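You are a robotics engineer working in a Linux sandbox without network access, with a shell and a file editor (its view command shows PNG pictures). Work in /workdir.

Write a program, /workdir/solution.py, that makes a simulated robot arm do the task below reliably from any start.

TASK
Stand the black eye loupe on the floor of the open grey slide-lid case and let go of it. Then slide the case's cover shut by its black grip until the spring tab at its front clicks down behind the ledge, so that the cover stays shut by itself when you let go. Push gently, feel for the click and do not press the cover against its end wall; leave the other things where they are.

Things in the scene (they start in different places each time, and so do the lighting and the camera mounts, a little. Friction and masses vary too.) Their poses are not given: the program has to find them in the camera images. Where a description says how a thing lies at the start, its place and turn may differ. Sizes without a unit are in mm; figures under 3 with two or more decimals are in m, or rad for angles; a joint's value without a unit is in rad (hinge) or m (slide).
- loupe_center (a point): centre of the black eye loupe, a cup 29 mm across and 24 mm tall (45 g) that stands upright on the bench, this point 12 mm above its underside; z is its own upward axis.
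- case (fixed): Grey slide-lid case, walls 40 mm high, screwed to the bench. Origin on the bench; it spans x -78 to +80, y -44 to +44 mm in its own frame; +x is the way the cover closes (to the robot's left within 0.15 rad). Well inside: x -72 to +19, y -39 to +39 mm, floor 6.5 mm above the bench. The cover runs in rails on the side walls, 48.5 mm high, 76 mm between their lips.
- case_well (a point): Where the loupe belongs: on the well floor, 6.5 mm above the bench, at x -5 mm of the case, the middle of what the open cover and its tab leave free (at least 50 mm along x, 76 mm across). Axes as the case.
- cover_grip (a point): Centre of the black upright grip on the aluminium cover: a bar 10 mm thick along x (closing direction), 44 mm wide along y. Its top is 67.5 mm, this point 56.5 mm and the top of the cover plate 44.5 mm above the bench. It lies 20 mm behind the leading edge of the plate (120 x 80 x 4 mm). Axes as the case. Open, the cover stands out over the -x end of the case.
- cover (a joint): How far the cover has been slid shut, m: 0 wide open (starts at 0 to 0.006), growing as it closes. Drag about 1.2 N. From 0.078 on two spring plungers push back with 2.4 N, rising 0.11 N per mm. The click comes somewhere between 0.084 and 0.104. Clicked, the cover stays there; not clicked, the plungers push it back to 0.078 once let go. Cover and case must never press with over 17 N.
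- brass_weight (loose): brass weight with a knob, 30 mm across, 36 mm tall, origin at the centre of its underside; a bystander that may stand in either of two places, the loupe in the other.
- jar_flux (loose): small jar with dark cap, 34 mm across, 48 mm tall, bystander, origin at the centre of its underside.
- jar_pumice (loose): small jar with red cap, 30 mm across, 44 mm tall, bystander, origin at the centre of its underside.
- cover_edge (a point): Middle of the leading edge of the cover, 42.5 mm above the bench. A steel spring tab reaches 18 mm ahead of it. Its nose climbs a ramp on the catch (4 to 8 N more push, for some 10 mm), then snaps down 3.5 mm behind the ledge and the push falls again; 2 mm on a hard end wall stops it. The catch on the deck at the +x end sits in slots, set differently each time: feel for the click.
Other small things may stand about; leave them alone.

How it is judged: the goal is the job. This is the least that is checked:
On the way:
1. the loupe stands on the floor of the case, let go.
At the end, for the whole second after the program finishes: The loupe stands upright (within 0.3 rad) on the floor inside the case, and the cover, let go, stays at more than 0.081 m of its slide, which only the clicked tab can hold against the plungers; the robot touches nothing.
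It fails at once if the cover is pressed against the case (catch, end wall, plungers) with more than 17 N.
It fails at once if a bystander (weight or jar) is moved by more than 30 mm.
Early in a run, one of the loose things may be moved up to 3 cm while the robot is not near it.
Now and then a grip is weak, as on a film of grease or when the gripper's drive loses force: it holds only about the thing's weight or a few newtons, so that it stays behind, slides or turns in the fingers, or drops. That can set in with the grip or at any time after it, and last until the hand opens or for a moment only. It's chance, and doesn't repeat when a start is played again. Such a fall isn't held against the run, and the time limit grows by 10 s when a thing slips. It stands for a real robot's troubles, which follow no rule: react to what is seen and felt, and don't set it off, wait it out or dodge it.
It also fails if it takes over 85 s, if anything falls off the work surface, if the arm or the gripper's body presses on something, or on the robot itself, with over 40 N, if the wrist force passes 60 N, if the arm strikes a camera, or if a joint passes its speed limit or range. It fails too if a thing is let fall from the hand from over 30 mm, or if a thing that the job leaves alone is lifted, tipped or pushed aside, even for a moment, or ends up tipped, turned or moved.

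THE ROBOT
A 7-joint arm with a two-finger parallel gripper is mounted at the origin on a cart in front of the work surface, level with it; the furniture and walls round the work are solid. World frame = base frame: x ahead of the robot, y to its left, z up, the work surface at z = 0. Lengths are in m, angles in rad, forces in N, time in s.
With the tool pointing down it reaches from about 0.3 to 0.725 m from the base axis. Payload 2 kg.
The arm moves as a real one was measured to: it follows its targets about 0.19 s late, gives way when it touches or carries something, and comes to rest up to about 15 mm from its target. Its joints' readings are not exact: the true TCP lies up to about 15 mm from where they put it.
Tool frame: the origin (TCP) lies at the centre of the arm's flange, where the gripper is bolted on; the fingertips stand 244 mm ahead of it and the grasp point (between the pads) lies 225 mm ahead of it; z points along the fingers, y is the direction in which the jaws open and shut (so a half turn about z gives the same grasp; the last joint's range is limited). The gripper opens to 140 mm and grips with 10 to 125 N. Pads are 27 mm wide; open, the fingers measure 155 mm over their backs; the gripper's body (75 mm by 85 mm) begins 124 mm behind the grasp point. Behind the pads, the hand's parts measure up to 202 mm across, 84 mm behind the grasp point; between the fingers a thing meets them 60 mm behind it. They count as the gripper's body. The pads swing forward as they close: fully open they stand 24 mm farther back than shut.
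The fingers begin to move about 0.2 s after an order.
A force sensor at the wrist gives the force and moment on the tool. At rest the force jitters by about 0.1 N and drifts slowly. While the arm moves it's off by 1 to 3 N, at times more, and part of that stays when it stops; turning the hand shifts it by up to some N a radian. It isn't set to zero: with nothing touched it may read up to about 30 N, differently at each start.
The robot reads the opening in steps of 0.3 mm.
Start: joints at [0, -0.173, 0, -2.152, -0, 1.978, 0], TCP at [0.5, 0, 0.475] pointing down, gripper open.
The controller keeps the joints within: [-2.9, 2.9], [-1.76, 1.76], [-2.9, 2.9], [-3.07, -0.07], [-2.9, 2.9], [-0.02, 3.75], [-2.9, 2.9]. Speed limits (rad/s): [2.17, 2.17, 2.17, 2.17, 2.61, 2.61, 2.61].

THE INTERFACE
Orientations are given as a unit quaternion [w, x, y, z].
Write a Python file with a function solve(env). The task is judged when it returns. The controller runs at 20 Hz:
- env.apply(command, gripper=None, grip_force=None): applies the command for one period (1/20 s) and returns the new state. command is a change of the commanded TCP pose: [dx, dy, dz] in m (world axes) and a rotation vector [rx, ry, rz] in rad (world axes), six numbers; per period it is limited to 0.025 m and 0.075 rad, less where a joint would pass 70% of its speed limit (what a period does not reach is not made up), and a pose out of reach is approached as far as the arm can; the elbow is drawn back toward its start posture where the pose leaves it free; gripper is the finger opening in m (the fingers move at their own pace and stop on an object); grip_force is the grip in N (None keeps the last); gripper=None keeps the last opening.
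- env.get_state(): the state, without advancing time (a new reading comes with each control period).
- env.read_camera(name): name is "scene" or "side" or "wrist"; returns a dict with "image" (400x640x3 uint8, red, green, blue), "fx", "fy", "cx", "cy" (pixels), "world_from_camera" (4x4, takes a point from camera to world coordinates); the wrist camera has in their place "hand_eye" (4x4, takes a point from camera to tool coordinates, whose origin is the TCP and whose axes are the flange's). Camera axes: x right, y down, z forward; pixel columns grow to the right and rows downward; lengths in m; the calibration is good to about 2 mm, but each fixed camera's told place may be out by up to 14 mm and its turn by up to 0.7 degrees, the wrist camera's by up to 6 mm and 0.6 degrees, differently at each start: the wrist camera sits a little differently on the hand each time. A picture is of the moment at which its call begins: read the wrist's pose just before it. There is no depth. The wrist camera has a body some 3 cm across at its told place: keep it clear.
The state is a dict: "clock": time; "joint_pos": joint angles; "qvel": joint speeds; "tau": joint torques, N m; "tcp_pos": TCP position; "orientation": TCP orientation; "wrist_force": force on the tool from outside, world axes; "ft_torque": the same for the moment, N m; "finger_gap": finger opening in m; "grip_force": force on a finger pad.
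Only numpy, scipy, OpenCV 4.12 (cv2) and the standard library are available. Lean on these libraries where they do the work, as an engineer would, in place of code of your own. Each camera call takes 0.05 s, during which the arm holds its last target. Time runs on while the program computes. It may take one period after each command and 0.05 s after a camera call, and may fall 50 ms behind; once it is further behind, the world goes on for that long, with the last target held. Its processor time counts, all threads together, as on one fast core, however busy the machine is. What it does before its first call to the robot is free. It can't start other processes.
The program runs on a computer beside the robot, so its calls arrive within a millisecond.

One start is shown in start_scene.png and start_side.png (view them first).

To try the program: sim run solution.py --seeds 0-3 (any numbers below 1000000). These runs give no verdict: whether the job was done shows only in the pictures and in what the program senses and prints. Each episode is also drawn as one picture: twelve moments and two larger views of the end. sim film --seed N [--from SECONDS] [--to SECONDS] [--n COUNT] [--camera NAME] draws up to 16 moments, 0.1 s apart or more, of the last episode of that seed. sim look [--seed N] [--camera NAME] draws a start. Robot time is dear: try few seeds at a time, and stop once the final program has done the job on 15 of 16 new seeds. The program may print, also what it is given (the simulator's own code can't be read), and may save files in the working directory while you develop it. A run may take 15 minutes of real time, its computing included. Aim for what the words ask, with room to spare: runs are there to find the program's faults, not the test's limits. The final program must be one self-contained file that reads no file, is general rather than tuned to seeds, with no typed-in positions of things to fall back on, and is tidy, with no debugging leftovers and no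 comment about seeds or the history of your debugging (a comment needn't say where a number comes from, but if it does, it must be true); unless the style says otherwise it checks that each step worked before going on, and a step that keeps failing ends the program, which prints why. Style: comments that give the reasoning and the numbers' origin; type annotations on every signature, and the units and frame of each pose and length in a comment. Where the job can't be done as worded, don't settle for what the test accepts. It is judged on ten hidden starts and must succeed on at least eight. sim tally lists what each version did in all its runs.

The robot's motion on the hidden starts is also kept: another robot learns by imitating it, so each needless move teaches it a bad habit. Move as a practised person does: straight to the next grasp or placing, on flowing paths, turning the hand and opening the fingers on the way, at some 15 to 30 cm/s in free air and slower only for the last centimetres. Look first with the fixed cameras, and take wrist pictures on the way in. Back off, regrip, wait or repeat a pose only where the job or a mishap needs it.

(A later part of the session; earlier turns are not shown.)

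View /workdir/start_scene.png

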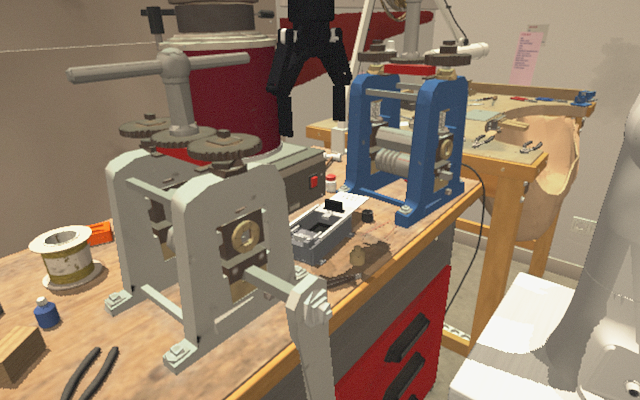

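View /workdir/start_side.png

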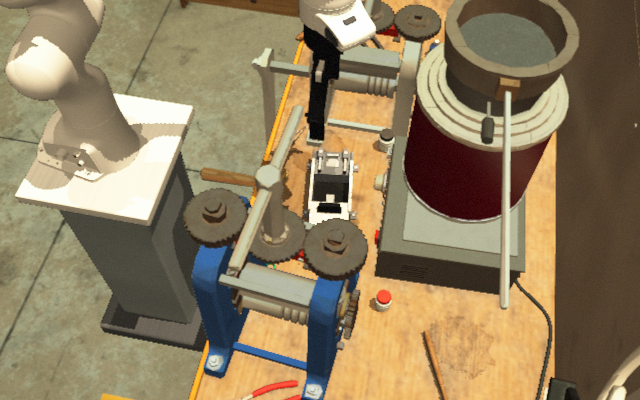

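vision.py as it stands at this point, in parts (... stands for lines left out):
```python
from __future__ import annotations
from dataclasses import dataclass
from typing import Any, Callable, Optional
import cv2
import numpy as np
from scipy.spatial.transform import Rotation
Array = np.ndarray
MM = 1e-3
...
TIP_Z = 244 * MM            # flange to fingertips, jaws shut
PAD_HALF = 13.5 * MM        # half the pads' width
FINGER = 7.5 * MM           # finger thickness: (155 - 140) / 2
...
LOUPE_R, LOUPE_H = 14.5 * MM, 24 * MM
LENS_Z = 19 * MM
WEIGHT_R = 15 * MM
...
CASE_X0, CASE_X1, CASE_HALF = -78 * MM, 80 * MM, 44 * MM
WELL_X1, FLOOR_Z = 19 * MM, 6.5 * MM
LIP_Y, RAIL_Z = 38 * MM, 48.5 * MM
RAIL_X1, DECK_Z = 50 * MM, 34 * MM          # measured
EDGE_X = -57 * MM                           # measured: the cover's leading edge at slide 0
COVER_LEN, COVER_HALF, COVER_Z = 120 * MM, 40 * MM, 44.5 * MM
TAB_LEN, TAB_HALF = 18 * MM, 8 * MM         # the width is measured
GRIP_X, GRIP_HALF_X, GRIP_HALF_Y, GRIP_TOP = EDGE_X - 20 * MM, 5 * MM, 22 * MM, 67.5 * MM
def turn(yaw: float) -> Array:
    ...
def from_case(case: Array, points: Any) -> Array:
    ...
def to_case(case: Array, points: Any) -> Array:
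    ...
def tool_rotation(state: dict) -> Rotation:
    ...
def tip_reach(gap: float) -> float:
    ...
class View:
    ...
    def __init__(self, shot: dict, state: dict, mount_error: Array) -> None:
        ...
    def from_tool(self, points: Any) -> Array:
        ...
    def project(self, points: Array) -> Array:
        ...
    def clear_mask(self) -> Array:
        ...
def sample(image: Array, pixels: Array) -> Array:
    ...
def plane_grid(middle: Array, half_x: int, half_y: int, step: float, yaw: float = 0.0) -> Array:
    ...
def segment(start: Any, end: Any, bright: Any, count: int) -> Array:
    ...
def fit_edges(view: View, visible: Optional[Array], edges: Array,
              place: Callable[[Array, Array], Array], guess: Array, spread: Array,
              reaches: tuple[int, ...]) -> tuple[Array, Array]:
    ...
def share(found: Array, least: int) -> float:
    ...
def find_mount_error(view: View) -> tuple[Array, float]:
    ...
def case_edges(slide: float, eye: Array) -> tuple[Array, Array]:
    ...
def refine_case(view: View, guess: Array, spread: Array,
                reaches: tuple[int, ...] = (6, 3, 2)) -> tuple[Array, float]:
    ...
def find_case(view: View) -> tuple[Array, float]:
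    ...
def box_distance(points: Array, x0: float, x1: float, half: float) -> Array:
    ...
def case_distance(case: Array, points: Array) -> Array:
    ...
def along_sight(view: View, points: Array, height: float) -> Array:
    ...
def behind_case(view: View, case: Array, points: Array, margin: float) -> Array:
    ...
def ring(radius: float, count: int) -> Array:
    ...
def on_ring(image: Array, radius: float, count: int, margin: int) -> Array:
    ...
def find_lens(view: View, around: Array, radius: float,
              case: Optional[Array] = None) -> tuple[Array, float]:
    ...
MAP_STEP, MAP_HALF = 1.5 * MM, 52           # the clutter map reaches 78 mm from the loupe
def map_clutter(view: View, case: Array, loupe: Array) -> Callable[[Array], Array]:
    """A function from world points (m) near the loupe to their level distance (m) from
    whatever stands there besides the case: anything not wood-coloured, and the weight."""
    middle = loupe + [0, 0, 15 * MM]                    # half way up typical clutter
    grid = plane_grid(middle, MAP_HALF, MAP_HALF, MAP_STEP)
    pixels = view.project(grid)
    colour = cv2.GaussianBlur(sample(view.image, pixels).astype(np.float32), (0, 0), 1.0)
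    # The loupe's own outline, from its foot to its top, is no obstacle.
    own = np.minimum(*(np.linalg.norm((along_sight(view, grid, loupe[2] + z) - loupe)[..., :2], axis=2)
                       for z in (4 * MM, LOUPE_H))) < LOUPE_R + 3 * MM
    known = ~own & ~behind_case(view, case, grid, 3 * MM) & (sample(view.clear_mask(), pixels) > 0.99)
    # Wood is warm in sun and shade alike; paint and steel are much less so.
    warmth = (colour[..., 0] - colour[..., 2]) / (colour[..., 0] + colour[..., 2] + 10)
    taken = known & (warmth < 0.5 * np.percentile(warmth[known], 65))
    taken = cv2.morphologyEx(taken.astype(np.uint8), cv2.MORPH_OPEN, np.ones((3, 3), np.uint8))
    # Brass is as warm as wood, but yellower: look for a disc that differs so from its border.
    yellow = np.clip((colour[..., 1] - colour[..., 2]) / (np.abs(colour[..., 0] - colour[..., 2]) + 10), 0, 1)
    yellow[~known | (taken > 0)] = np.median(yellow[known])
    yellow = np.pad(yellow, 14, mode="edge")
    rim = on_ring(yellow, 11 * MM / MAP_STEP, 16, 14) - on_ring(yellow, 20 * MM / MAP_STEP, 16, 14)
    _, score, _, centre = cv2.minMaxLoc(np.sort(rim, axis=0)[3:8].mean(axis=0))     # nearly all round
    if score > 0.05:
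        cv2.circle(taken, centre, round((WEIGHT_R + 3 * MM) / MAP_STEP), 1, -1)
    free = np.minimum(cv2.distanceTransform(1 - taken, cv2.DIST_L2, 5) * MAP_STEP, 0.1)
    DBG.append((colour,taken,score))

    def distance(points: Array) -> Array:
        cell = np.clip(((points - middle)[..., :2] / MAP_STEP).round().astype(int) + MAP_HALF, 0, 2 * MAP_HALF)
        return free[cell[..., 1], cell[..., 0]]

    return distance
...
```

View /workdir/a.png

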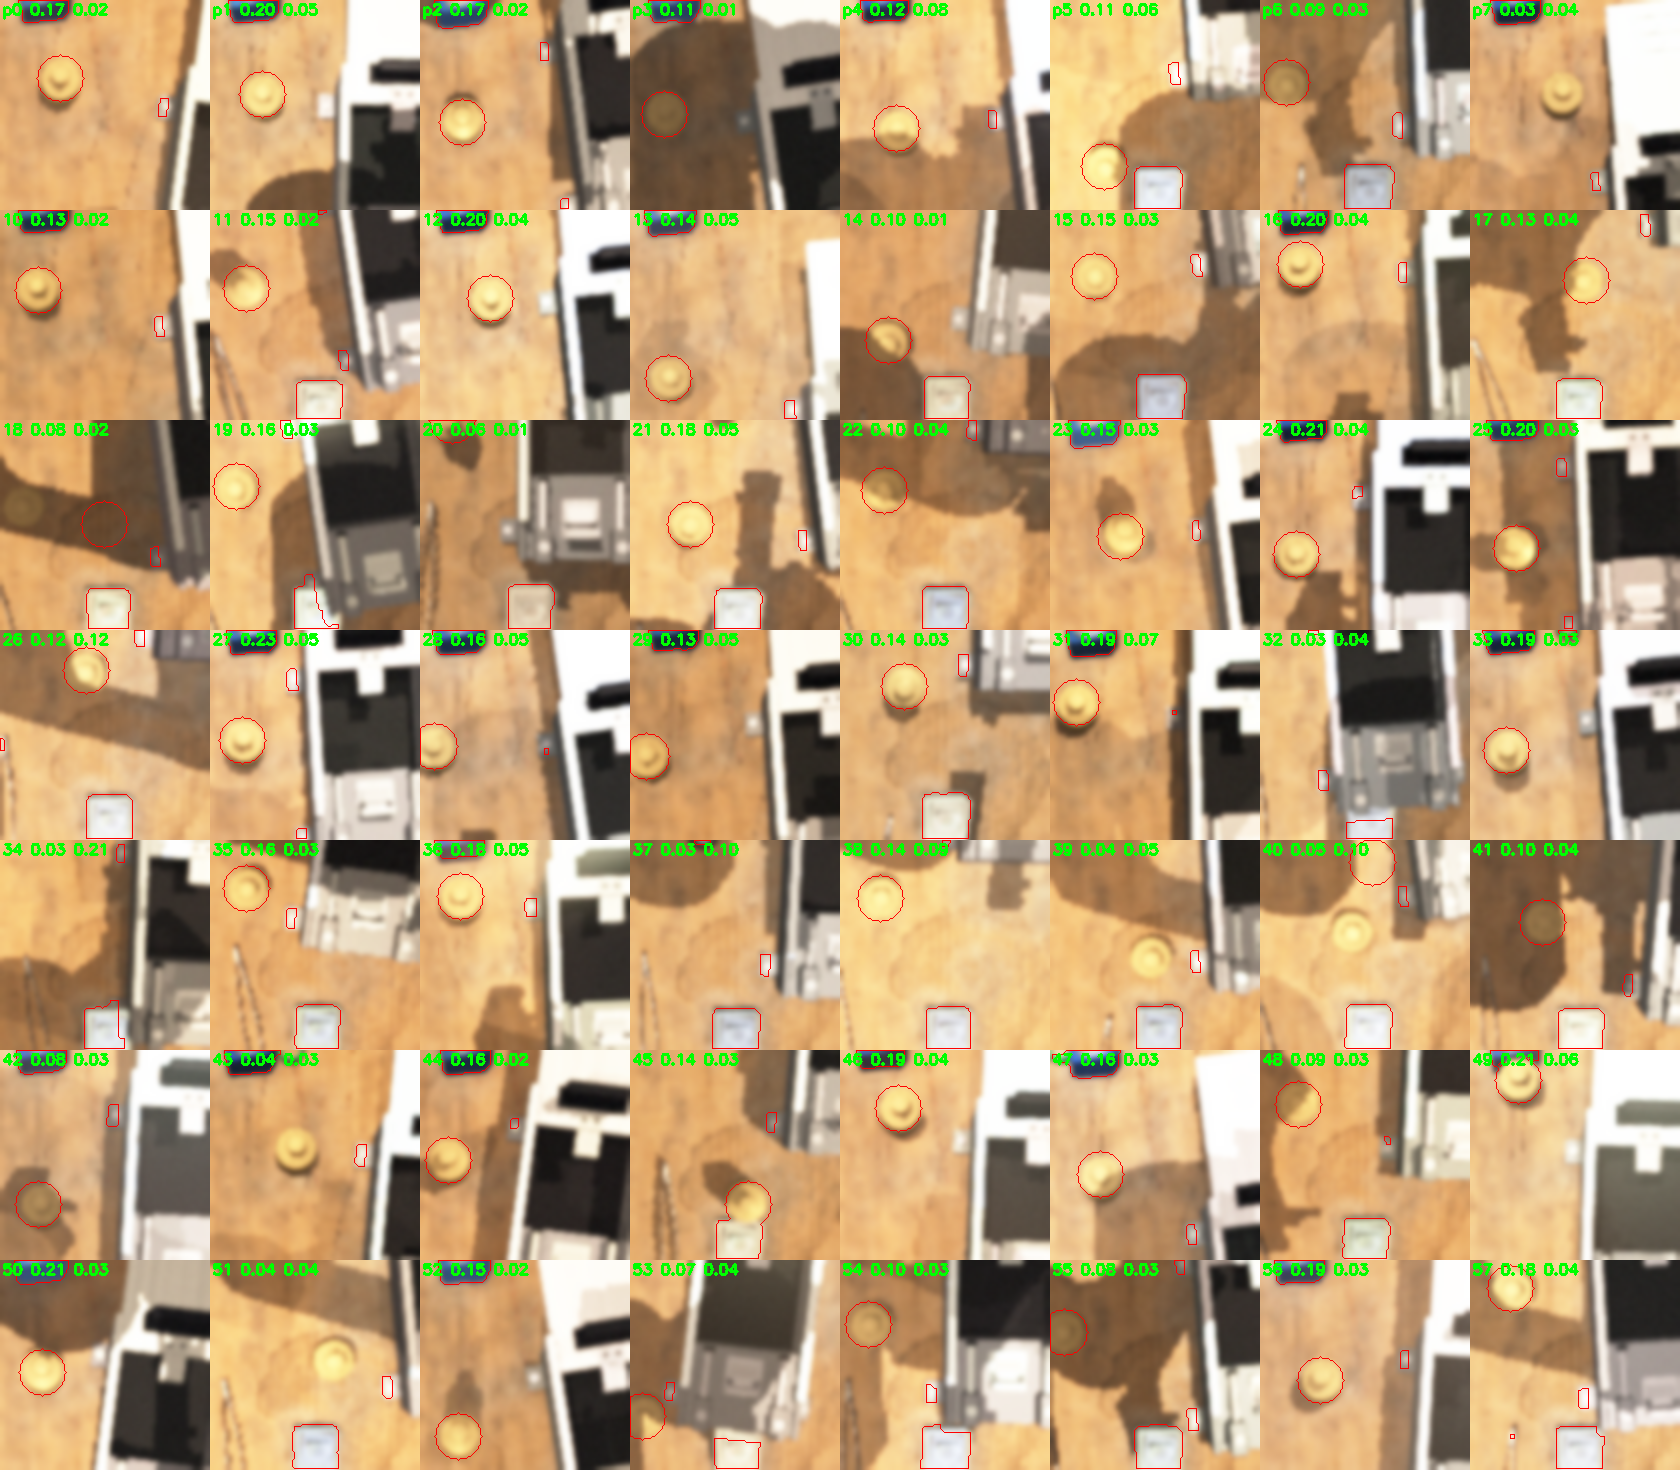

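```bash
cd /workdir; sed -i 's/if score > 0.05:/if score > 0.075:/' vision.py; cat > motion.py <<'E'


# ---------------------------------------------------------------------------------------
# Motion. A hand pose is [x, y, z, yaw]: the middle of the fingertips in the world frame (m)
# and the hand's turn about world z from its start orientation (rad).
# ---------------------------------------------------------------------------------------
PERIOD, LAG = 0.05, 0.19                    # s (task sheet)
SPEED, TURN_RATE = 0.2, 0.9                 # mean over a move, m/s and rad/s; peaks are pi/2 more
DOWN = Rotation.from_euler("x", np.pi)      # the start orientation

# The bench has a rolling mill on either side, with handles overhead (measured in pictures).
# For each part of the hand that could meet one: its offset from the hand's axis in the tool
# frame, its height above the fingertips, and the world y it has to stay between, all in m.
LANES = np.array([
    [0.000, 0.000, 0.430, -0.125, 0.020],   # top of the wrist
    [0.047, 0.086, 0.280, -0.220, 0.090],   # the two corners of the knob on the last link
    [0.086, 0.047, 0.280, -0.220, 0.090],
    [-0.076, 0.000, 0.223, -0.210, 0.112],  # wrist camera
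    [0.000, 0.063, 0.130, -0.230, 0.120],   # finger links
    [0.000, -0.063, 0.130, -0.230, 0.120]])


def lean(y: float, yaw: float) -> float:
    """How far (rad, toward world +y) a hand at world y (m) must lean to clear the mills."""
    part_y = y + LANES[:, 0] * np.sin(yaw) - LANES[:, 1] * np.cos(yaw)
    needed = (np.clip(part_y, LANES[:, 3], LANES[:, 4]) - part_y) / LANES[:, 2]
    return float(needed[np.argmax(np.abs(needed))])


class Failure(Exception):
    """A step that cannot be made to work; the message says why."""


class Arm:
    """Moves the fingertips along a sum of overlapping smooth strokes.

    Joint friction leaves the arm several mm off its target, so the measured fingertip
    position is servoed onto the path as it was one lag ago.
    """

    def __init__(self, env: Any) -> None:
        self.env, self.state = env, env.get_state()
        self.flange_target = np.array(self.state["tcp_pos"])        # world, m
        self.rotation_target = tool_rotation(self.state)
        self.origin = np.append(self.tip, 0.0)
        self.strokes: list[tuple[float, float, Array]] = []         # start s, duration s, pose change
        self.trim = np.zeros(3)                                     # integral correction, world, m
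        self.soft_axis = np.zeros(3)    # world unit vector along which contact is not servoed out
        self.opening, self.grip = self.state["finger_gap"], 30.0    # m, N

    @property
    def time(self) -> float:
        """The robot's clock, s."""
        return self.state["clock"]

    @property
    def tip(self) -> Array:
        """Measured middle of the fingertips, world, m."""
        return self.state["tcp_pos"] + tool_rotation(self.state).apply([0, 0, TIP_Z])

    @property
    def force(self) -> Array:
        """Wrist force with its unknown offset, world axes, N."""
        return np.array(self.state["wrist_force"])

    @property
    def goal(self) -> Array:
        """The hand pose at which all strokes end."""
        return self.path(np.inf)

    def path(self, time: float) -> Array:
        """The planned hand pose at a time (s)."""
        pose = self.origin.copy()
        for start, duration, change in self.strokes:
            pose += change * (1 - np.cos(np.pi * np.clip((time - start) / duration, 0, 1))) / 2
        return pose

    def stroke(self, change: Any, duration: Optional[float] = None, delay: float = 0.0) -> float:
        """Add a change of hand pose to whatever is under way; returns when it ends (s)."""
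        change = np.asarray(change, float)
        if duration is None:
            duration = max(0.3 + np.linalg.norm(change[:3]) / SPEED * 0.8, abs(change[3]) / TURN_RATE)
        self.strokes.append((self.time + delay, duration, change))
        return self.time + delay + duration

    def travel(self, point: Array, yaw: Optional[float] = None, duration: Optional[float] = None,
               delay: float = 0.0) -> float:
        """A level stroke that ends over a world point (m), at `yaw` (rad) if given."""
        goal = self.goal
        return self.stroke([*(point[:2] - goal[:2]), 0, 0 if yaw is None else yaw - goal[3]], duration, delay)

    def climb(self, z: float, duration: Optional[float] = None, delay: float = 0.0) -> float:
        """An upright stroke that ends at world height z (m)."""
        return self.stroke([0, 0, z - self.goal[2], 0], duration, delay)

    def halt(self) -> None:
        """Drop what is left of the strokes."""
        self.origin, self.strokes = self.path(self.time), []

    def nudge(self, change: Array) -> None:
        """Shift the whole path (world, m): for moves at constant speed, a period at a time."""
        self.origin[:3] += change

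    def step(self) -> None:
        """One control period."""
        pose = self.path(self.time + PERIOD)
        error = self.path(self.time + PERIOD - LAG)[:3] - self.tip
        error -= self.soft_axis * (error @ self.soft_axis)
        self.trim = np.clip(self.trim + 3.0 * PERIOD * np.clip(error, -6 * MM, 6 * MM), -0.02, 0.02)
        rotation = Rotation.from_euler("zx", [pose[3], -lean(pose[1], pose[3])]) * DOWN
        spin = (rotation * self.rotation_target.inv()).as_rotvec()
        spin *= min(1.0, 0.074 / max(np.linalg.norm(spin), 1e-9))      # the controller's limits
        self.rotation_target = Rotation.from_rotvec(spin) * self.rotation_target
        flange = pose[:3] + self.trim + 0.5 * error - self.rotation_target.apply([0, 0, TIP_Z])
        shift = flange - self.flange_target
        shift *= min(1.0, 0.024 / max(np.linalg.norm(shift), 1e-9))
        self.flange_target += shift
        self.state = self.env.apply(np.concatenate([shift, spin]), self.opening, self.grip)

    def run(self, end: float, done: Callable[[], bool] = lambda: False) -> bool:
        """Keep moving until the time `end` (s), or until done(), which then returns True."""
        while not done():
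            if self.time >= end:
                return False
            self.step()
        return True

    def off_goal(self) -> float:
        """Level distance of the fingertips from the goal, m."""
        return float(np.linalg.norm((self.goal[:3] - self.tip)[:2]))

    def look(self, mount_error: Array) -> View:
        """Take a wrist picture; see View for `mount_error`."""
        state = self.env.get_state()
        view = View(self.env.read_camera("wrist"), state, mount_error)
        self.state = self.env.get_state()
        return view


# ---------------------------------------------------------------------------------------
# The job. Heights are of the fingertips above the bench, m.
# ---------------------------------------------------------------------------------------
OPENING = 45 * MM           # 8 mm to spare on each side of the loupe, and of the hand in the well
GRASP_Z = 6 * MM            # the pads cover the upper three quarters of the loupe
HOVER_Z = 62 * MM           # over the rails, the weight and the jars
CARRY_Z = 70 * MM           # the held loupe is 15 mm over the rails
OVER_GRIP_Z = 82 * MM       # the empty fingers are 14 mm over the grip
PUSH_Z = 54 * MM            # 9 mm over the cover plate, 13 mm of finger on the grip
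FREE_SLIDE = 78 * MM        # the plungers begin here
LATCHED_SLIDE = 81 * MM
LENS_CONTRAST = 0.12        # a loupe shows 0.2 to 0.5, anything else under 0.08


@dataclass
class Grasp:
    """How to take the loupe."""
    yaw: float          # of the hand, rad
    offset: Array       # from the loupe's axis to the middle of the pads, world, m
    room: float         # between the open fingers and the case, m
    merit: float


def work_yaw(case: Array) -> float:
    """The hand's yaw (rad) at the case: jaws across the well, camera toward the catch."""
    return float(case[3] - np.pi)


def plan_grasp(case: Array, loupe: Array, clutter: Callable[[Array], Array]) -> Grasp:
    """The grasp of the loupe (world, m) with most room, least turning and least leaning."""
    outline = np.array([(x, side * y, 0) for side in (-1, 1) for x in np.linspace(-PAD_HALF, PAD_HALF, 5)
                        for y in (LOUPE_R + 4 * MM, OPENING / 2 + FINGER)])
    grasps = []
    for yaw in work_yaw(case) + np.radians(np.arange(-40, 131, 10)):
        turning, leaning = abs(yaw) + abs(yaw - work_yaw(case)), abs(lean(loupe[1], yaw))
        for along_pads in (0.0, -4 * MM, 4 * MM):
            offset = turn(yaw)[:, 0] * along_pads
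            fingers = loupe + offset + outline @ turn(yaw).T
            room, beside = case_distance(case, fingers).min(), clutter(fingers).min()
            # Room counts up to 10 mm; the rest is weighed in m of room per rad or per m.
            merit = (min(room, 10 * MM) + min(beside, 10 * MM) + 2 * min(room - 4 * MM, 0)
                     - 3 * MM * turning - 0.5 * MM * abs(yaw - work_yaw(case))
                     - 20 * MM * leaning - 0.6 * abs(along_pads))
            grasps.append(Grasp(yaw, offset, room, merit))
    return max(grasps, key=lambda grasp: grasp.merit)


class Job:
    """Puts the loupe in the case and shuts the cover."""

    def __init__(self, env: Any) -> None:
        self.arm = Arm(env)
        state, shot = env.get_state(), env.read_camera("wrist")
        self.mount_error, fit = find_mount_error(View(shot, state, np.zeros(3)))
        if fit < 0.5:
            raise Failure("the fingertips cannot be made out in the wrist picture")
        self.view = View(shot, state, self.mount_error)
        self.case, fit = find_case(self.view)
        if fit < 0.6:
            raise Failure("the open case is not in view")
        self.loupe: Optional[Array] = None      # centre of its underside, case frame, m
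        self.held = np.zeros(3)                 # the same from the fingertips, tool frame, m
        self.see_loupe(np.array([*self.arm.tip[:2], self.case[2]]), 0.22)
        self.arm.state = env.get_state()

    def at(self, x: float, y: float, z: float) -> Array:
        """A case-frame point (m) in the world frame."""
        return from_case(self.case, [x, y, z])

    def look(self, slide_spread: float = 0.5 * MM) -> bool:
        """Take a picture and update the case pose; `slide_spread` (m) is the cover's doubt."""
        self.view = self.arm.look(self.mount_error)
        spread = np.array([3 * MM, 3 * MM, 2 * MM, 0.01, slide_spread])
        case, fit = refine_case(self.view, self.case, spread, (6, 3, 2) if slide_spread < 2 * MM else (12, 6, 3, 2))
        LOG('look',(case*1e3).round(1),round(fit,2),'tip',(to_case(case,self.arm.tip)*1e3).round(1))
        if fit > 0.55:
            self.case = case
        self.arm.step()
        return fit > 0.55

    def see_loupe(self, around: Array, radius: float) -> bool:
        """Update the loupe's place from the last picture, within `radius` of a world point (m)."""
        place, contrast = find_lens(self.view, around, radius, self.case)
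        lens = self.view.project(place + [0, 0, LENS_Z] + ring(8 * MM, 8))[None]
        seen = contrast > LENS_CONTRAST and sample(self.view.clear_mask(), lens).min() > 0.5
        LOG('loupe',(to_case(self.case,place)*1e3).round(1),round(contrast,2),seen)
        if seen:
            self.loupe = to_case(self.case, place)
        return bool(seen)

    def choose_grasp(self) -> Grasp:
        """Plan the grasp from the last picture."""
        loupe = self.at(*self.loupe)
        g=plan_grasp(self.case, loupe, map_clutter(self.view, self.case, loupe))
        LOG(g,lean(loupe[1],g.yaw))
        return g

    def reach(self) -> Optional[Grasp]:
        """Bring the open fingers over the loupe, following it in pictures on the way."""
        arm, grasp, planned_for = self.arm, self.choose_grasp(), self.loupe
        arm.opening = OPENING
        end = arm.travel(self.at(*self.loupe) + grasp.offset, grasp.yaw)
        end = max(end, arm.climb(self.case[2] + HOVER_Z, max(end - arm.time, 0.3 + (arm.goal[2] - HOVER_Z) / SPEED)))
        for _ in range(14):
            arm.run(arm.time + 0.2)
            self.look()
            seen = self.see_loupe(self.at(*self.loupe), 40 * MM)
            if np.linalg.norm(self.loupe - planned_for) > 6 * MM:      # it has been moved
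                grasp, planned_for = self.choose_grasp(), self.loupe
                end = max(end, arm.time + 0.5 + abs(grasp.yaw - arm.goal[3]) / TURN_RATE)
            arm.travel(self.at(*self.loupe) + grasp.offset, grasp.yaw, max(end - arm.time, 0.3))
            if seen and arm.time > end - 0.3 and arm.off_goal() < np.clip(grasp.room / 2, 2 * MM, 5 * MM):
                return grasp
        return None

    def lower(self, z: float, duration: float) -> bool:
        """Move down to world height z (m); stops and returns False if something is in the way."""
        arm = self.arm
        free, end = arm.force, arm.climb(z, duration)
        while arm.time < end + 1.0 and arm.tip[2] > z + 2 * MM:
            arm.step()
            if arm.force[2] - free[2] > 6.0:        # twice what moving alone puts on the sensor
                arm.halt()
                LOG('blocked',arm.force-free)
                return False
        return True

    def grasp(self, grasp: Grasp) -> bool:
        """Go down round the loupe and close on it."""
        arm = self.arm
        z = self.case[2] + GRASP_Z + 0.02 * abs(lean(arm.goal[1], grasp.yaw))      # a leaning pad dips
        if not self.lower(z, 0.7):
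            return False
        arm.opening = 0.0
        arm.run(arm.time + 1.0, lambda: arm.state["grip_force"] > 0.5 * arm.grip)
        LOG('gripped',arm.state['finger_gap'],arm.state['grip_force'],(to_case(self.case,arm.tip)-self.loupe)*1e3)
        return self.holding()

    def holding(self) -> bool:
        """Whether the fingers are as far apart as the loupe is wide."""
        return abs(self.arm.state["finger_gap"] - 2 * LOUPE_R) < 5 * MM

    def see_held(self) -> bool:
        """Update where the loupe sits in the fingers from the last picture."""
        view = self.view
        tips = view.from_tool([0, 0, TIP_Z])
        place, contrast = find_lens(view, tips - [0, 0, GRASP_Z], 15 * MM)
        self.held = (place - tips) @ view.tool
        LOG('held',self.held*1e3,round(contrast,2),view.gap,self.arm.state['grip_force'])
        return contrast > LENS_CONTRAST

    def well_target(self) -> Array:
        """Where the fingertips go (world, m) to have pads and loupe in the middle of the well."""
        middle = (EDGE_X + self.case[4] + TAB_LEN + WELL_X1) / 2
        return self.at(middle, 0, 0) - turn(work_yaw(self.case))[:, 0] * self.held[0] / 2

    def carry(self) -> bool:
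        """Lift the loupe and bring it over the well."""
        arm = self.arm
        past_grip = self.loupe[0] < GRIP_X + 35 * MM
        arm.climb(self.case[2] + (OVER_GRIP_Z + GRASP_Z if past_grip else CARRY_Z), 0.7)
        arm.run(arm.time + 0.4)
        self.look()
        if not (self.holding() and self.see_held()):
            return False
        end = arm.travel(self.well_target(), work_yaw(self.case))
        arm.climb(self.case[2] + CARRY_Z, 0.5, max(end - arm.time - 0.3, 0))
        arm.run(end - 0.2)
        for _ in range(6):
            self.look()
            if not (self.holding() and self.see_held()):
                return False
            arm.travel(self.well_target(), work_yaw(self.case), 0.3)
            if arm.run(arm.time + 0.3, lambda: arm.off_goal() < 3 * MM):
                return True
        return False

    def set_down(self) -> bool:
        """Lower the loupe until the floor bears it, and let go."""
        arm = self.arm
        floor = self.case[2] + FLOOR_Z + GRASP_Z
        if not self.lower(floor + 5 * MM, 0.7):
            return False
        free = arm.force[2]
        arm.soft_axis = np.array([0.0, 0.0, 1.0])
        while arm.force[2] - free < 2.5 and arm.tip[2] > floor - 5 * MM:
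            arm.nudge(np.array([0, 0, -0.025 * PERIOD]))
            arm.step()
        LOG('down',(to_case(self.case,arm.tip)*1e3).round(1),arm.force[2]-free)
        arm.opening = OPENING
        arm.run(arm.time + 1.0, lambda: arm.state["finger_gap"] > OPENING - 6 * MM)
        arm.soft_axis = np.zeros(3)
        return True

    def behind_grip(self, slide: float) -> Array:
        """Where the fingertips are (world, m) when they touch the back of the grip at a slide (m)."""
        return self.at(GRIP_X + slide - GRIP_HALF_X - PAD_HALF, 0, PUSH_Z)

    def leave_well(self) -> bool:
        """Rise out of the well, and see that the loupe stands in it."""
        arm = self.arm
        place = arm.tip * [1, 1, 0] + [0, 0, self.case[2] + FLOOR_Z]
        arm.climb(self.case[2] + OVER_GRIP_Z, 0.65)
        arm.run(arm.time + 1.0, lambda: arm.tip[2] > self.case[2] + 45 * MM)
        self.look()
        place, contrast = find_lens(self.view, place, 15 * MM)
        LOG('placed',to_case(self.case,place)*1e3,contrast)
        return contrast > LENS_CONTRAST

    def get_behind_grip(self) -> bool:
        """Close the fingers and bring them down just behind the cover's grip."""
        arm = self.arm
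        arm.opening = 0.0
        end = arm.travel(self.behind_grip(self.case[4] - 9 * MM), work_yaw(self.case))
        arm.run(end + 1.0, lambda: arm.off_goal() < 5 * MM)
        return self.lower(self.case[2] + PUSH_Z, 0.4)

    def shut(self) -> None:
        arm = self.arm
        ahead = turn(self.case[3])[:, 0]
        free = arm.force
        def sl(): return (arm.tip-self.behind_grip(0))@ahead
        def lg(): LOG('push',round(sl()*1e3,2),round(-(arm.force-free)@ahead,2),(to_case(self.case,arm.tip)*1e3).round(1),(arm.force-free).round(1),round((arm.path(arm.time)[:3]+arm.trim-self.behind_grip(0))@ahead*1e3,1))
        end = arm.travel(self.behind_grip(70 * MM), duration=1.1)
        while arm.time<end: arm.step();lg()
        arm.soft_axis = ahead
        t=arm.time
        while -(arm.force-free)@ahead<15.5 and arm.time<t+7:
            arm.nudge(ahead*0.015*PERIOD);arm.step();lg()
        arm.stroke([*(-ahead*0.05),0],0.5)
        for _ in range(14): arm.step();lg()
        arm.soft_axis=np.zeros(3)
        arm.climb(self.case[2]+0.1)
        arm.run(arm.time+.7)
        self.case[4]=.09
        self.look(0.01)


def solve(env: Any) -> None:
    job=Job(env)
    g=job.reach()
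    assert job.grasp(g)
    assert job.carry()
    assert job.set_down()
    assert job.leave_well()
    assert job.get_behind_grip()
    job.shut()
E
cat > wrap.py <<'E'

import pickle, os, traceback, zlib
np.set_printoptions(precision=2,suppress=True,linewidth=200)
_L=[];_E=[None]
def LOG(*a): _L.append(f"{_E[0].get_state()['clock']:.2f} "+' '.join(str(x) for x in a))
class _W:
    def __init__(s,e): s.e=e;s.log=[];s.pics=[];s.last=None
    def apply(s,c,g=None,f=None):
        st=s.e.apply(c,g,f);s.log.append((st,np.array(c),g));s.last=st;return st
    def get_state(s): s.last=s.e.get_state();return s.last
    def read_camera(s,n):
        st=s.e.get_state();p=s.e.read_camera(n);s.pics.append((n,st,p));return p
_solve=solve
def solve(env):
    w=_W(env);_E[0]=w
    try: _solve(w)
    except Exception: _L.append(traceback.format_exc())
    finally:
        tag='%08x'%zlib.crc32(w.pics[0][2]['image'].tobytes())
        pickle.dump((w.log,w.pics,_L),open(f'data/run_{tag}.pkl','wb'))
        open(f'data/run_{tag}.txt','w').write('\n'.join(_L)+'\n')
        print('tag',tag)
E
cat vision.py motion.py wrap.py > dev.py; sim run dev.py --seeds 2; cat $(ls -t data/run_*.txt | head -1)
```

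```text
seed 2: ran (17.17 s, 0.07 s of it while the program computed)
  peaks (forces smoothed over 0.04 s; joint_speed as a share of its limit): {'wrist_N': 16.68, 'joint_speed': 0.56}
  printed:
    tag b33deb68
seed 2 drawn, picture: /workdir/pics/film_10_2.png
1 run
0.12 loupe [155.   80.5   0. ] 0.33 True
0.12 Grasp(yaw=np.float64(-1.7007442368711096), offset=array([-0., -0.,  0.]), room=np.float64(0.06184003428426059), merit=np.float64(0.013400412327878)) -0.07486774807543355
0.38 look [ 535.2 -111.9    6.4 1440.7    3.6] 0.96 tip [106.4  49.  225.1]
0.42 loupe [154.9  80.5   0. ] 0.34 True
0.68 look [ 534.9 -111.6    6.3 1438.9    3.7] 0.9 tip [108.8  51.7 213.1]
0.72 loupe [154.9  80.5  -0. ] 0.36 True
0.97 look [ 534.7 -112.     4.7 1437.     3.7] 0.8 tip [121.3  57.6 177.8]
1.02 loupe [156.9  80.7  -0. ] 0.38 True
1.27 look [ 535.3 -111.5    4.6 1437.4    3.7] 0.11 tip [131.8  66.5 138.2]
1.32 loupe [158.6  81.3  -0. ] 0.39 True
1.57 look [ 534.9 -110.7    4.1 1438.     3.7] 0.07 tip [143.1  74.2  99. ]
1.62 loupe [171.5  68.8  -0. ] 0.41 True
1.62 Grasp(yaw=np.float64(-1.0064363298777983), offset=array([ 0., -0.,  0.]), room=np.float64(0.07322953173341473), merit=np.float64(0.012344446104689778)) -0.10963919764423839
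1.88 look [ 534.7 -112.     4.7 1437.     3.7] 0.0 tip [154.7  80.6  69.9]
1.93 loupe [172.3  69.1  -0. ] 0.42 True
2.17 look [ 534.7 -112.     4.7 1437.     3.7] 0.0 tip [160.5  81.3  60. ]
2.23 loupe [172.4  69.2  -0. ] 0.43 True
2.52 look [ 534.7 -112.     4.7 1437.     3.7] 0.0 tip [165.9  74.6  63.3]
2.58 loupe [172.4  69.5  -0. ] 0.43 True
2.88 look [ 534.8 -111.1    4.5 1437.     3.7] 0.01 tip [171.5  70.4  62.5]
2.92 loupe [172.4  70.   -0. ] 0.42 True
3.98 gripped 0.025595999999999997 30.753111631747743 [-0.03 -0.64  0.43]
4.42 look [ 534.7 -112.     4.7 1437.     3.7] 0.0 tip [173.7  65.   20.9]
4.47 held [-0.    0.88  5.98] 0.51 0.025595999999999997 30.275707967739436
5.42 look [ 534.6 -110.3    3.2 1437.6    3.9] 0.24 tip [12.4 10.2 73.5]
5.47 held [-1.4   0.24  6.01] 0.45 0.025595999999999997 30.280513164398144
6.47 down [-9.9  4.3  7.7] 7.646395852891935
7.38 look [ 533.9 -110.2    3.4 1437.8    3.6] 0.81 tip [-9.3 -8.  57.9]
7.42 placed [-9.76 -0.41  7.79] 0.4572065472602844
8.78 push -5.52 0.47 [-101.     1.5   49.1] [-1.7 -0.2  1.1] -6.4
8.82 push -5.4 -0.44 [-100.9    1.7   46.4] [-3.8  0.9 16.5] -5.2
8.88 push -5.56 0.13 [-101.1    1.1   47.1] [-1.3  0.   2.9] -3.4
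8.93 push -5.56 -0.23 [-101.1    0.6   47.6] [-1.5  0.4  2.3] -0.8
8.97 push -5.49 0.13 [-101.    0.   48.] [-1.3  0.   2.4] 2.6
9.03 push -5.17 0.66 [-100.7   -0.7   48.5] [-2.  -0.4  2.2] 6.7
9.07 push -3.82 0.59 [-99.3  -1.6  48.9] [-2.  -0.3  2.4] 11.5
9.12 push -1.09 1.17 [-96.6  -2.4  49.2] [-1.2 -1.   2.3] 17.0
9.18 push 2.49 1.44 [-93.   -3.1  49.4] [-2.5 -1.1  1.2] 22.9
9.22 push 6.57 1.49 [-88.9  -3.6  49.5] [-1.6 -1.3  0.2] 29.0
9.28 push 11.23 1.93 [-84.3  -3.8  49.5] [-1.8 -1.7  0.9] 35.2
9.32 push 16.39 1.23 [-79.1  -3.8  49.6] [-1.1 -1.1  1.6] 41.4
9.38 push 21.95 1.68 [-73.6  -3.7  49.8] [-1.5 -1.5  2.2] 47.5
9.43 push 27.59 0.91 [-67.9  -3.6  50.2] [-1.3 -0.7  2.4] 53.3
9.47 push 33.21 1.46 [-62.3  -3.3  50.8] [-0.5 -1.4  1.4] 58.9
9.53 push 38.88 2.79 [-56.6  -3.1  51.5] [-2.  -2.6  0.4] 64.0
9.57 push 44.59 2.71 [-50.9  -2.8  52.2] [-0.8 -2.6  0.9] 68.6
9.62 push 50.26 2.22 [-45.2  -2.5  52.8] [-2.  -2.   2.2] 72.5
9.68 push 55.66 1.13 [-39.8  -2.3  53.3] [-1.1 -1.   1.9] 75.5
9.72 push 60.57 1.94 [-34.9  -2.1  53.7] [-0.8 -1.8  1.5] 77.7
9.78 push 64.78 1.84 [-30.7  -2.   53.9] [-1.7 -1.6  1.4] 79.0
9.82 push 68.15 1.54 [-27.4  -1.9  54. ] [-1.  -1.4  0.9] 79.4
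9.88 push 70.55 0.6 [-25.   -1.8  53.9] [-1.6 -0.4  1.1] 80.1
9.93 push 72.02 1.68 [-23.5  -1.8  53.9] [-1.8 -1.4  1.4] 80.9
9.97 push 72.87 1.69 [-22.6  -1.8  53.8] [-1.  -1.6  1.7] 81.6
10.03 push 73.42 0.74 [-22.1  -1.8  53.8] [-1.5 -0.5  1.8] 82.4
10.07 push 73.87 1.55 [-21.6  -1.7  53.8] [-1.3 -1.4  1.4] 83.1
10.12 push 74.33 1.66 [-21.2  -1.7  53.7] [-1.  -1.5  1.3] 83.9
10.18 push 74.86 1.24 [-20.6  -1.7  53.7] [-1.1 -1.1  1.4] 84.6
10.22 push 75.46 1.65 [-20.   -1.7  53.7] [-1.1 -1.5  1.4] 85.4
10.28 push 76.15 1.58 [-19.4  -1.6  53.7] [-1.  -1.5  1.1] 86.1
10.32 push 76.89 1.68 [-18.6  -1.5  53.7] [-0.7 -1.6  0.9] 86.9
10.38 push 77.65 1.51 [-17.9  -1.4  53.8] [-1.6 -1.3  1.6] 87.6
10.43 push 77.81 2.19 [-17.7  -1.4  53.8] [-1.  -2.1  0.7] 88.4
10.47 push 77.84 2.52 [-17.7  -1.4  53.8] [-1.  -2.4  0.4] 89.1
10.53 push 77.86 2.54 [-17.6  -1.4  53.8] [-1.  -2.4  0.3] 89.9
10.57 push 77.88 2.84 [-17.6  -1.4  53.8] [-0.7 -2.8  0.2] 90.6
10.62 push 77.89 2.98 [-17.6  -1.3  53.8] [-0.8 -2.9  0.2] 91.4
10.68 push 77.92 3.14 [-17.6  -1.3  53.8] [-0.5 -3.1  0.1] 92.1
10.72 push 77.95 3.31 [-17.6  -1.3  53.8] [-0.6 -3.3 -0. ] 92.9
10.78 push 78.01 3.6 [-17.5  -1.3  53.8] [-0.8 -3.5  0.1] 93.6
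10.82 push 78.17 3.96 [-17.3  -1.3  53.8] [-0.9 -3.9  0.1] 94.4
10.88 push 78.45 4.08 [-17.   -1.4  53.8] [-1.3 -3.9  0.3] 95.1
10.93 push 78.86 4.26 [-16.6  -1.4  53.7] [-0.9 -4.2  0.7] 95.9
10.97 push 79.35 3.93 [-16.2  -1.4  53.7] [-0.7 -3.9  0.9] 96.6
11.03 push 79.88 4.21 [-15.6  -1.4  53.7] [-1.  -4.1  0.8] 97.4
11.07 push 80.42 4.12 [-15.1  -1.4  53.7] [-0.7 -4.1  0.8] 98.1
11.12 push 80.95 4.02 [-14.6  -1.4  53.7] [-1.  -3.9  0.7] 98.9
11.18 push 81.47 3.97 [-14.   -1.4  53.7] [-1.  -3.9  0.4] 99.6
11.22 push 81.97 4.3 [-13.5  -1.4  53.7] [-0.8 -4.2  0.6] 100.4
11.28 push 82.45 3.76 [-13.   -1.4  53.7] [-1.1 -3.6  0.8] 101.1
11.32 push 82.93 4.48 [-12.6  -1.5  53.7] [-1.4 -4.3  0.3] 101.9
11.38 push 83.41 4.8 [-12.1  -1.5  53.7] [-1.1 -4.7  0.2] 102.6
11.43 push 83.88 4.21 [-11.6  -1.5  53.7] [-0.9 -4.1  0.5] 103.4
11.47 push 84.37 4.75 [-11.1  -1.4  53.7] [-0.9 -4.7  0.1] 104.1
11.53 push 84.86 4.58 [-10.6  -1.4  53.7] [-0.4 -4.6 -0.7] 104.9
11.57 push 85.36 4.73 [-10.1  -1.4  53.7] [-0.2 -4.7 -0.4] 105.6
11.62 push 85.85 4.29 [-9.7 -1.4 53.7] [ 0.2 -4.4 -0.9] 106.4
11.68 push 86.34 4.92 [-9.2 -1.4 53.8] [-0.7 -4.9 -0.6] 107.1
11.72 push 86.83 4.58 [-8.7 -1.4 53.8] [-0.2 -4.6  0.1] 107.9
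11.78 push 87.32 4.57 [-8.2 -1.3 53.9] [-0.  -4.6  0. ] 108.6
11.82 push 87.8 5.1 [-7.7 -1.2 54. ] [-0.  -5.1  0.1] 109.4
11.88 push 88.28 4.82 [-7.2 -1.1 54.1] [ 0.3 -4.9  0.1] 110.1
11.93 push 88.78 4.97 [-6.7 -0.9 54.2] [ 0.1 -5.   0.2] 110.9
11.97 push 89.3 4.72 [-6.2 -0.8 54.3] [ 0.4 -4.8  0.3] 111.6
12.03 push 89.86 5.01 [-5.6 -0.7 54.4] [ 0.2 -5.1 -0.2] 112.4
12.07 push 90.41 5.71 [-5.1 -0.6 54.5] [ 0.6 -5.8 -1. ] 113.1
12.12 push 90.67 6.65 [-4.8 -0.6 54.5] [ 0.8 -6.8 -1. ] 113.9
12.18 push 90.68 6.31 [-4.8 -0.6 54.5] [ 0.6 -6.4 -0.9] 114.6
12.22 push 90.71 6.94 [-4.8 -0.6 54.5] [ 0.6 -7.1 -0.8] 115.4
12.28 push 90.76 7.04 [-4.7 -0.6 54.5] [ 0.4 -7.1 -0.5] 116.1
12.32 push 90.89 7.36 [-4.6 -0.6 54.5] [ 0.2 -7.5 -0.3] 116.9
12.38 push 91.02 7.62 [-4.5 -0.6 54.5] [ 0.3 -7.7 -0.5] 117.6
12.43 push 91.11 8.12 [-4.4 -0.6 54.5] [ 0.4 -8.2 -0.5] 118.4
12.47 push 91.13 8.66 [-4.4 -0.5 54.5] [ 0.1 -8.8 -0.4] 119.1
12.53 push 91.27 9.27 [-4.2 -0.5 54.5] [ 0.4 -9.4 -0.4] 119.9
12.57 push 91.41 9.03 [-4.1 -0.5 54.5] [ 0.5 -9.2 -0.5] 120.6
12.62 push 91.59 9.67 [-3.9 -0.5 54.5] [ 0.1 -9.8 -0.2] 121.4
12.68 push 91.84 9.45 [-3.7 -0.5 54.5] [ 0.  -9.5 -0.2] 122.1
12.72 push 92.15 9.89 [-3.4 -0.5 54.5] [  0.6 -10.1  -0.2] 122.9
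12.78 push 92.5 9.03 [-3.  -0.5 54.5] [ 0.5 -9.2 -0.3] 123.6
12.82 push 92.99 9.96 [-2.5 -0.5 54.5] [  0.1 -10.1   0.1] 124.4
12.88 push 93.5 9.5 [-2.  -0.5 54.5] [-0.1 -9.6 -0. ] 125.1
12.93 push 94.05 10.37 [-1.5 -0.5 54.5] [ -0.3 -10.4  -0.2] 125.9
12.97 push 94.59 10.41 [-0.9 -0.5 54.5] [ -0.1 -10.5  -0.2] 126.6
13.03 push 95.12 10.24 [-0.4 -0.5 54.5] [ -0.  -10.3   0.1] 127.4
13.07 push 95.64 10.7 [ 0.1 -0.5 54.4] [  0.3 -10.8  -0.1] 128.1
13.12 push 96.17 10.46 [ 0.7 -0.5 54.5] [  0.3 -10.6  -0.1] 128.9
13.18 push 96.69 10.81 [ 1.2 -0.4 54.5] [  0.1 -10.9  -0.2] 129.6
13.22 push 97.21 11.06 [ 1.7 -0.4 54.4] [  0.  -11.2  -0.3] 130.4
13.28 push 97.74 6.76 [ 2.2 -0.4 54.4] [ 0.8 -6.9  1. ] 131.1
13.32 push 99.3 8.77 [ 3.8 -0.4 54.5] [ 0.5 -8.9 -0.4] 131.9
13.38 push 100.87 8.42 [ 5.4 -0.4 54.4] [ 1.1 -8.6 -0.7] 132.6
13.43 push 102.9 7.8 [ 7.4 -0.4 54.5] [ 0.  -7.9  0.6] 133.4
13.47 push 104.93 15.2 [ 9.4 -0.4 54.5] [  0.5 -15.4  -1.2] 134.1
13.53 push 104.67 10.59 [ 9.2 -0.4 54.5] [  0.7 -10.8  -0.5] 134.9
13.57 push 104.67 10.83 [ 9.2 -0.3 54.5] [  0.5 -11.   -0.7] 135.6
13.62 push 104.67 10.97 [ 9.2 -0.3 54.5] [  0.5 -11.1  -0.4] 136.4
13.68 push 104.68 10.95 [ 9.2 -0.3 54.5] [  0.6 -11.1  -0.3] 137.1
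13.72 push 104.69 11.12 [ 9.2 -0.3 54.5] [  0.4 -11.3  -0.4] 137.9
13.78 push 104.74 11.38 [ 9.2 -0.3 54.5] [  0.5 -11.6   0. ] 138.6
13.82 push 104.76 12.25 [ 9.3 -0.3 54.5] [  0.2 -12.4  -0.1] 139.4
13.88 push 104.79 12.37 [ 9.3 -0.3 54.5] [  0.1 -12.5  -0. ] 140.1
13.93 push 104.82 12.49 [ 9.3 -0.3 54.5] [  0.4 -12.7  -0. ] 140.9
13.97 push 104.85 13.19 [ 9.3 -0.3 54.5] [  0.2 -13.3  -0.1] 141.6
14.03 push 104.88 13.5 [ 9.4 -0.3 54.5] [ -0.  -13.6  -0.1] 142.4
14.07 push 104.91 14.0 [ 9.4 -0.3 54.5] [  0.1 -14.1   0.1] 143.1
14.12 push 104.93 14.5 [ 9.4 -0.3 54.5] [ -0.  -14.6  -0.3] 143.9
14.18 push 104.95 14.51 [ 9.5 -0.3 54.5] [ -0.  -14.6   0.1] 144.6
14.22 push 104.98 14.97 [ 9.5 -0.3 54.5] [ -0.1 -15.1   0.2] 145.4
14.28 push 105.01 15.23 [ 9.5 -0.3 54.5] [ -0.2 -15.3  -0. ] 146.1
14.32 push 105.03 15.2 [ 9.5 -0.3 54.5] [ -0.  -15.3  -0.1] 146.9
14.38 push 105.05 15.91 [ 9.6 -0.3 54.5] [ -0.1 -16.    0.2] 147.6
14.43 push 105.08 16.08 [ 9.6 -0.3 54.5] [  0.  -16.2   0.2] 146.4
14.47 push 105.08 16.1 [ 9.6 -0.3 54.5] [ -0.1 -16.2   0.2] 142.9
14.53 push 105.03 15.2 [ 9.5 -0.3 54.5] [  0.  -15.3  -0. ] 137.3
14.57 push 104.85 12.85 [ 9.3 -0.3 54.5] [  0.5 -13.    0.4] 130.4
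14.62 push 104.64 10.22 [ 9.1 -0.2 54.5] [  0.9 -10.4   0.5] 122.6
14.68 push 104.35 6.62 [ 8.9 -0.2 54.5] [ 1.6 -6.9  0.4] 114.9
14.72 push 104.11 4.14 [ 8.6 -0.1 54.5] [ 1.3 -4.4  1.6] 107.9
14.78 push 103.71 2.56 [ 8.2  0.1 54.5] [ 0.4 -2.6  2. ] 102.4
14.82 push 102.18 2.64 [ 6.7  0.6 54.5] [ 0.1 -2.7  1.7] 98.9
14.88 push 100.46 0.11 [ 5.   1.7 54.3] [-1.3  0.1  2.3] 97.6
14.93 push 99.04 -0.21 [ 3.5  3.2 53.7] [-2.8  0.6  2.3] 97.6
14.97 push 97.47 0.6 [ 2.   4.6 53.1] [-2.6 -0.3  2.4] 97.6
15.03 push 96.09 0.7 [ 0.6  5.6 52.7] [-2.7 -0.3  2.3] 97.6
15.07 push 95.14 0.05 [-0.4  5.9 52.5] [-2.1  0.2  2.1] 97.6
15.82 look [ 534.7 -112.1    3.8 1438.9  103.9] 0.64 tip [ -5.6  -1.1 111.8]
```

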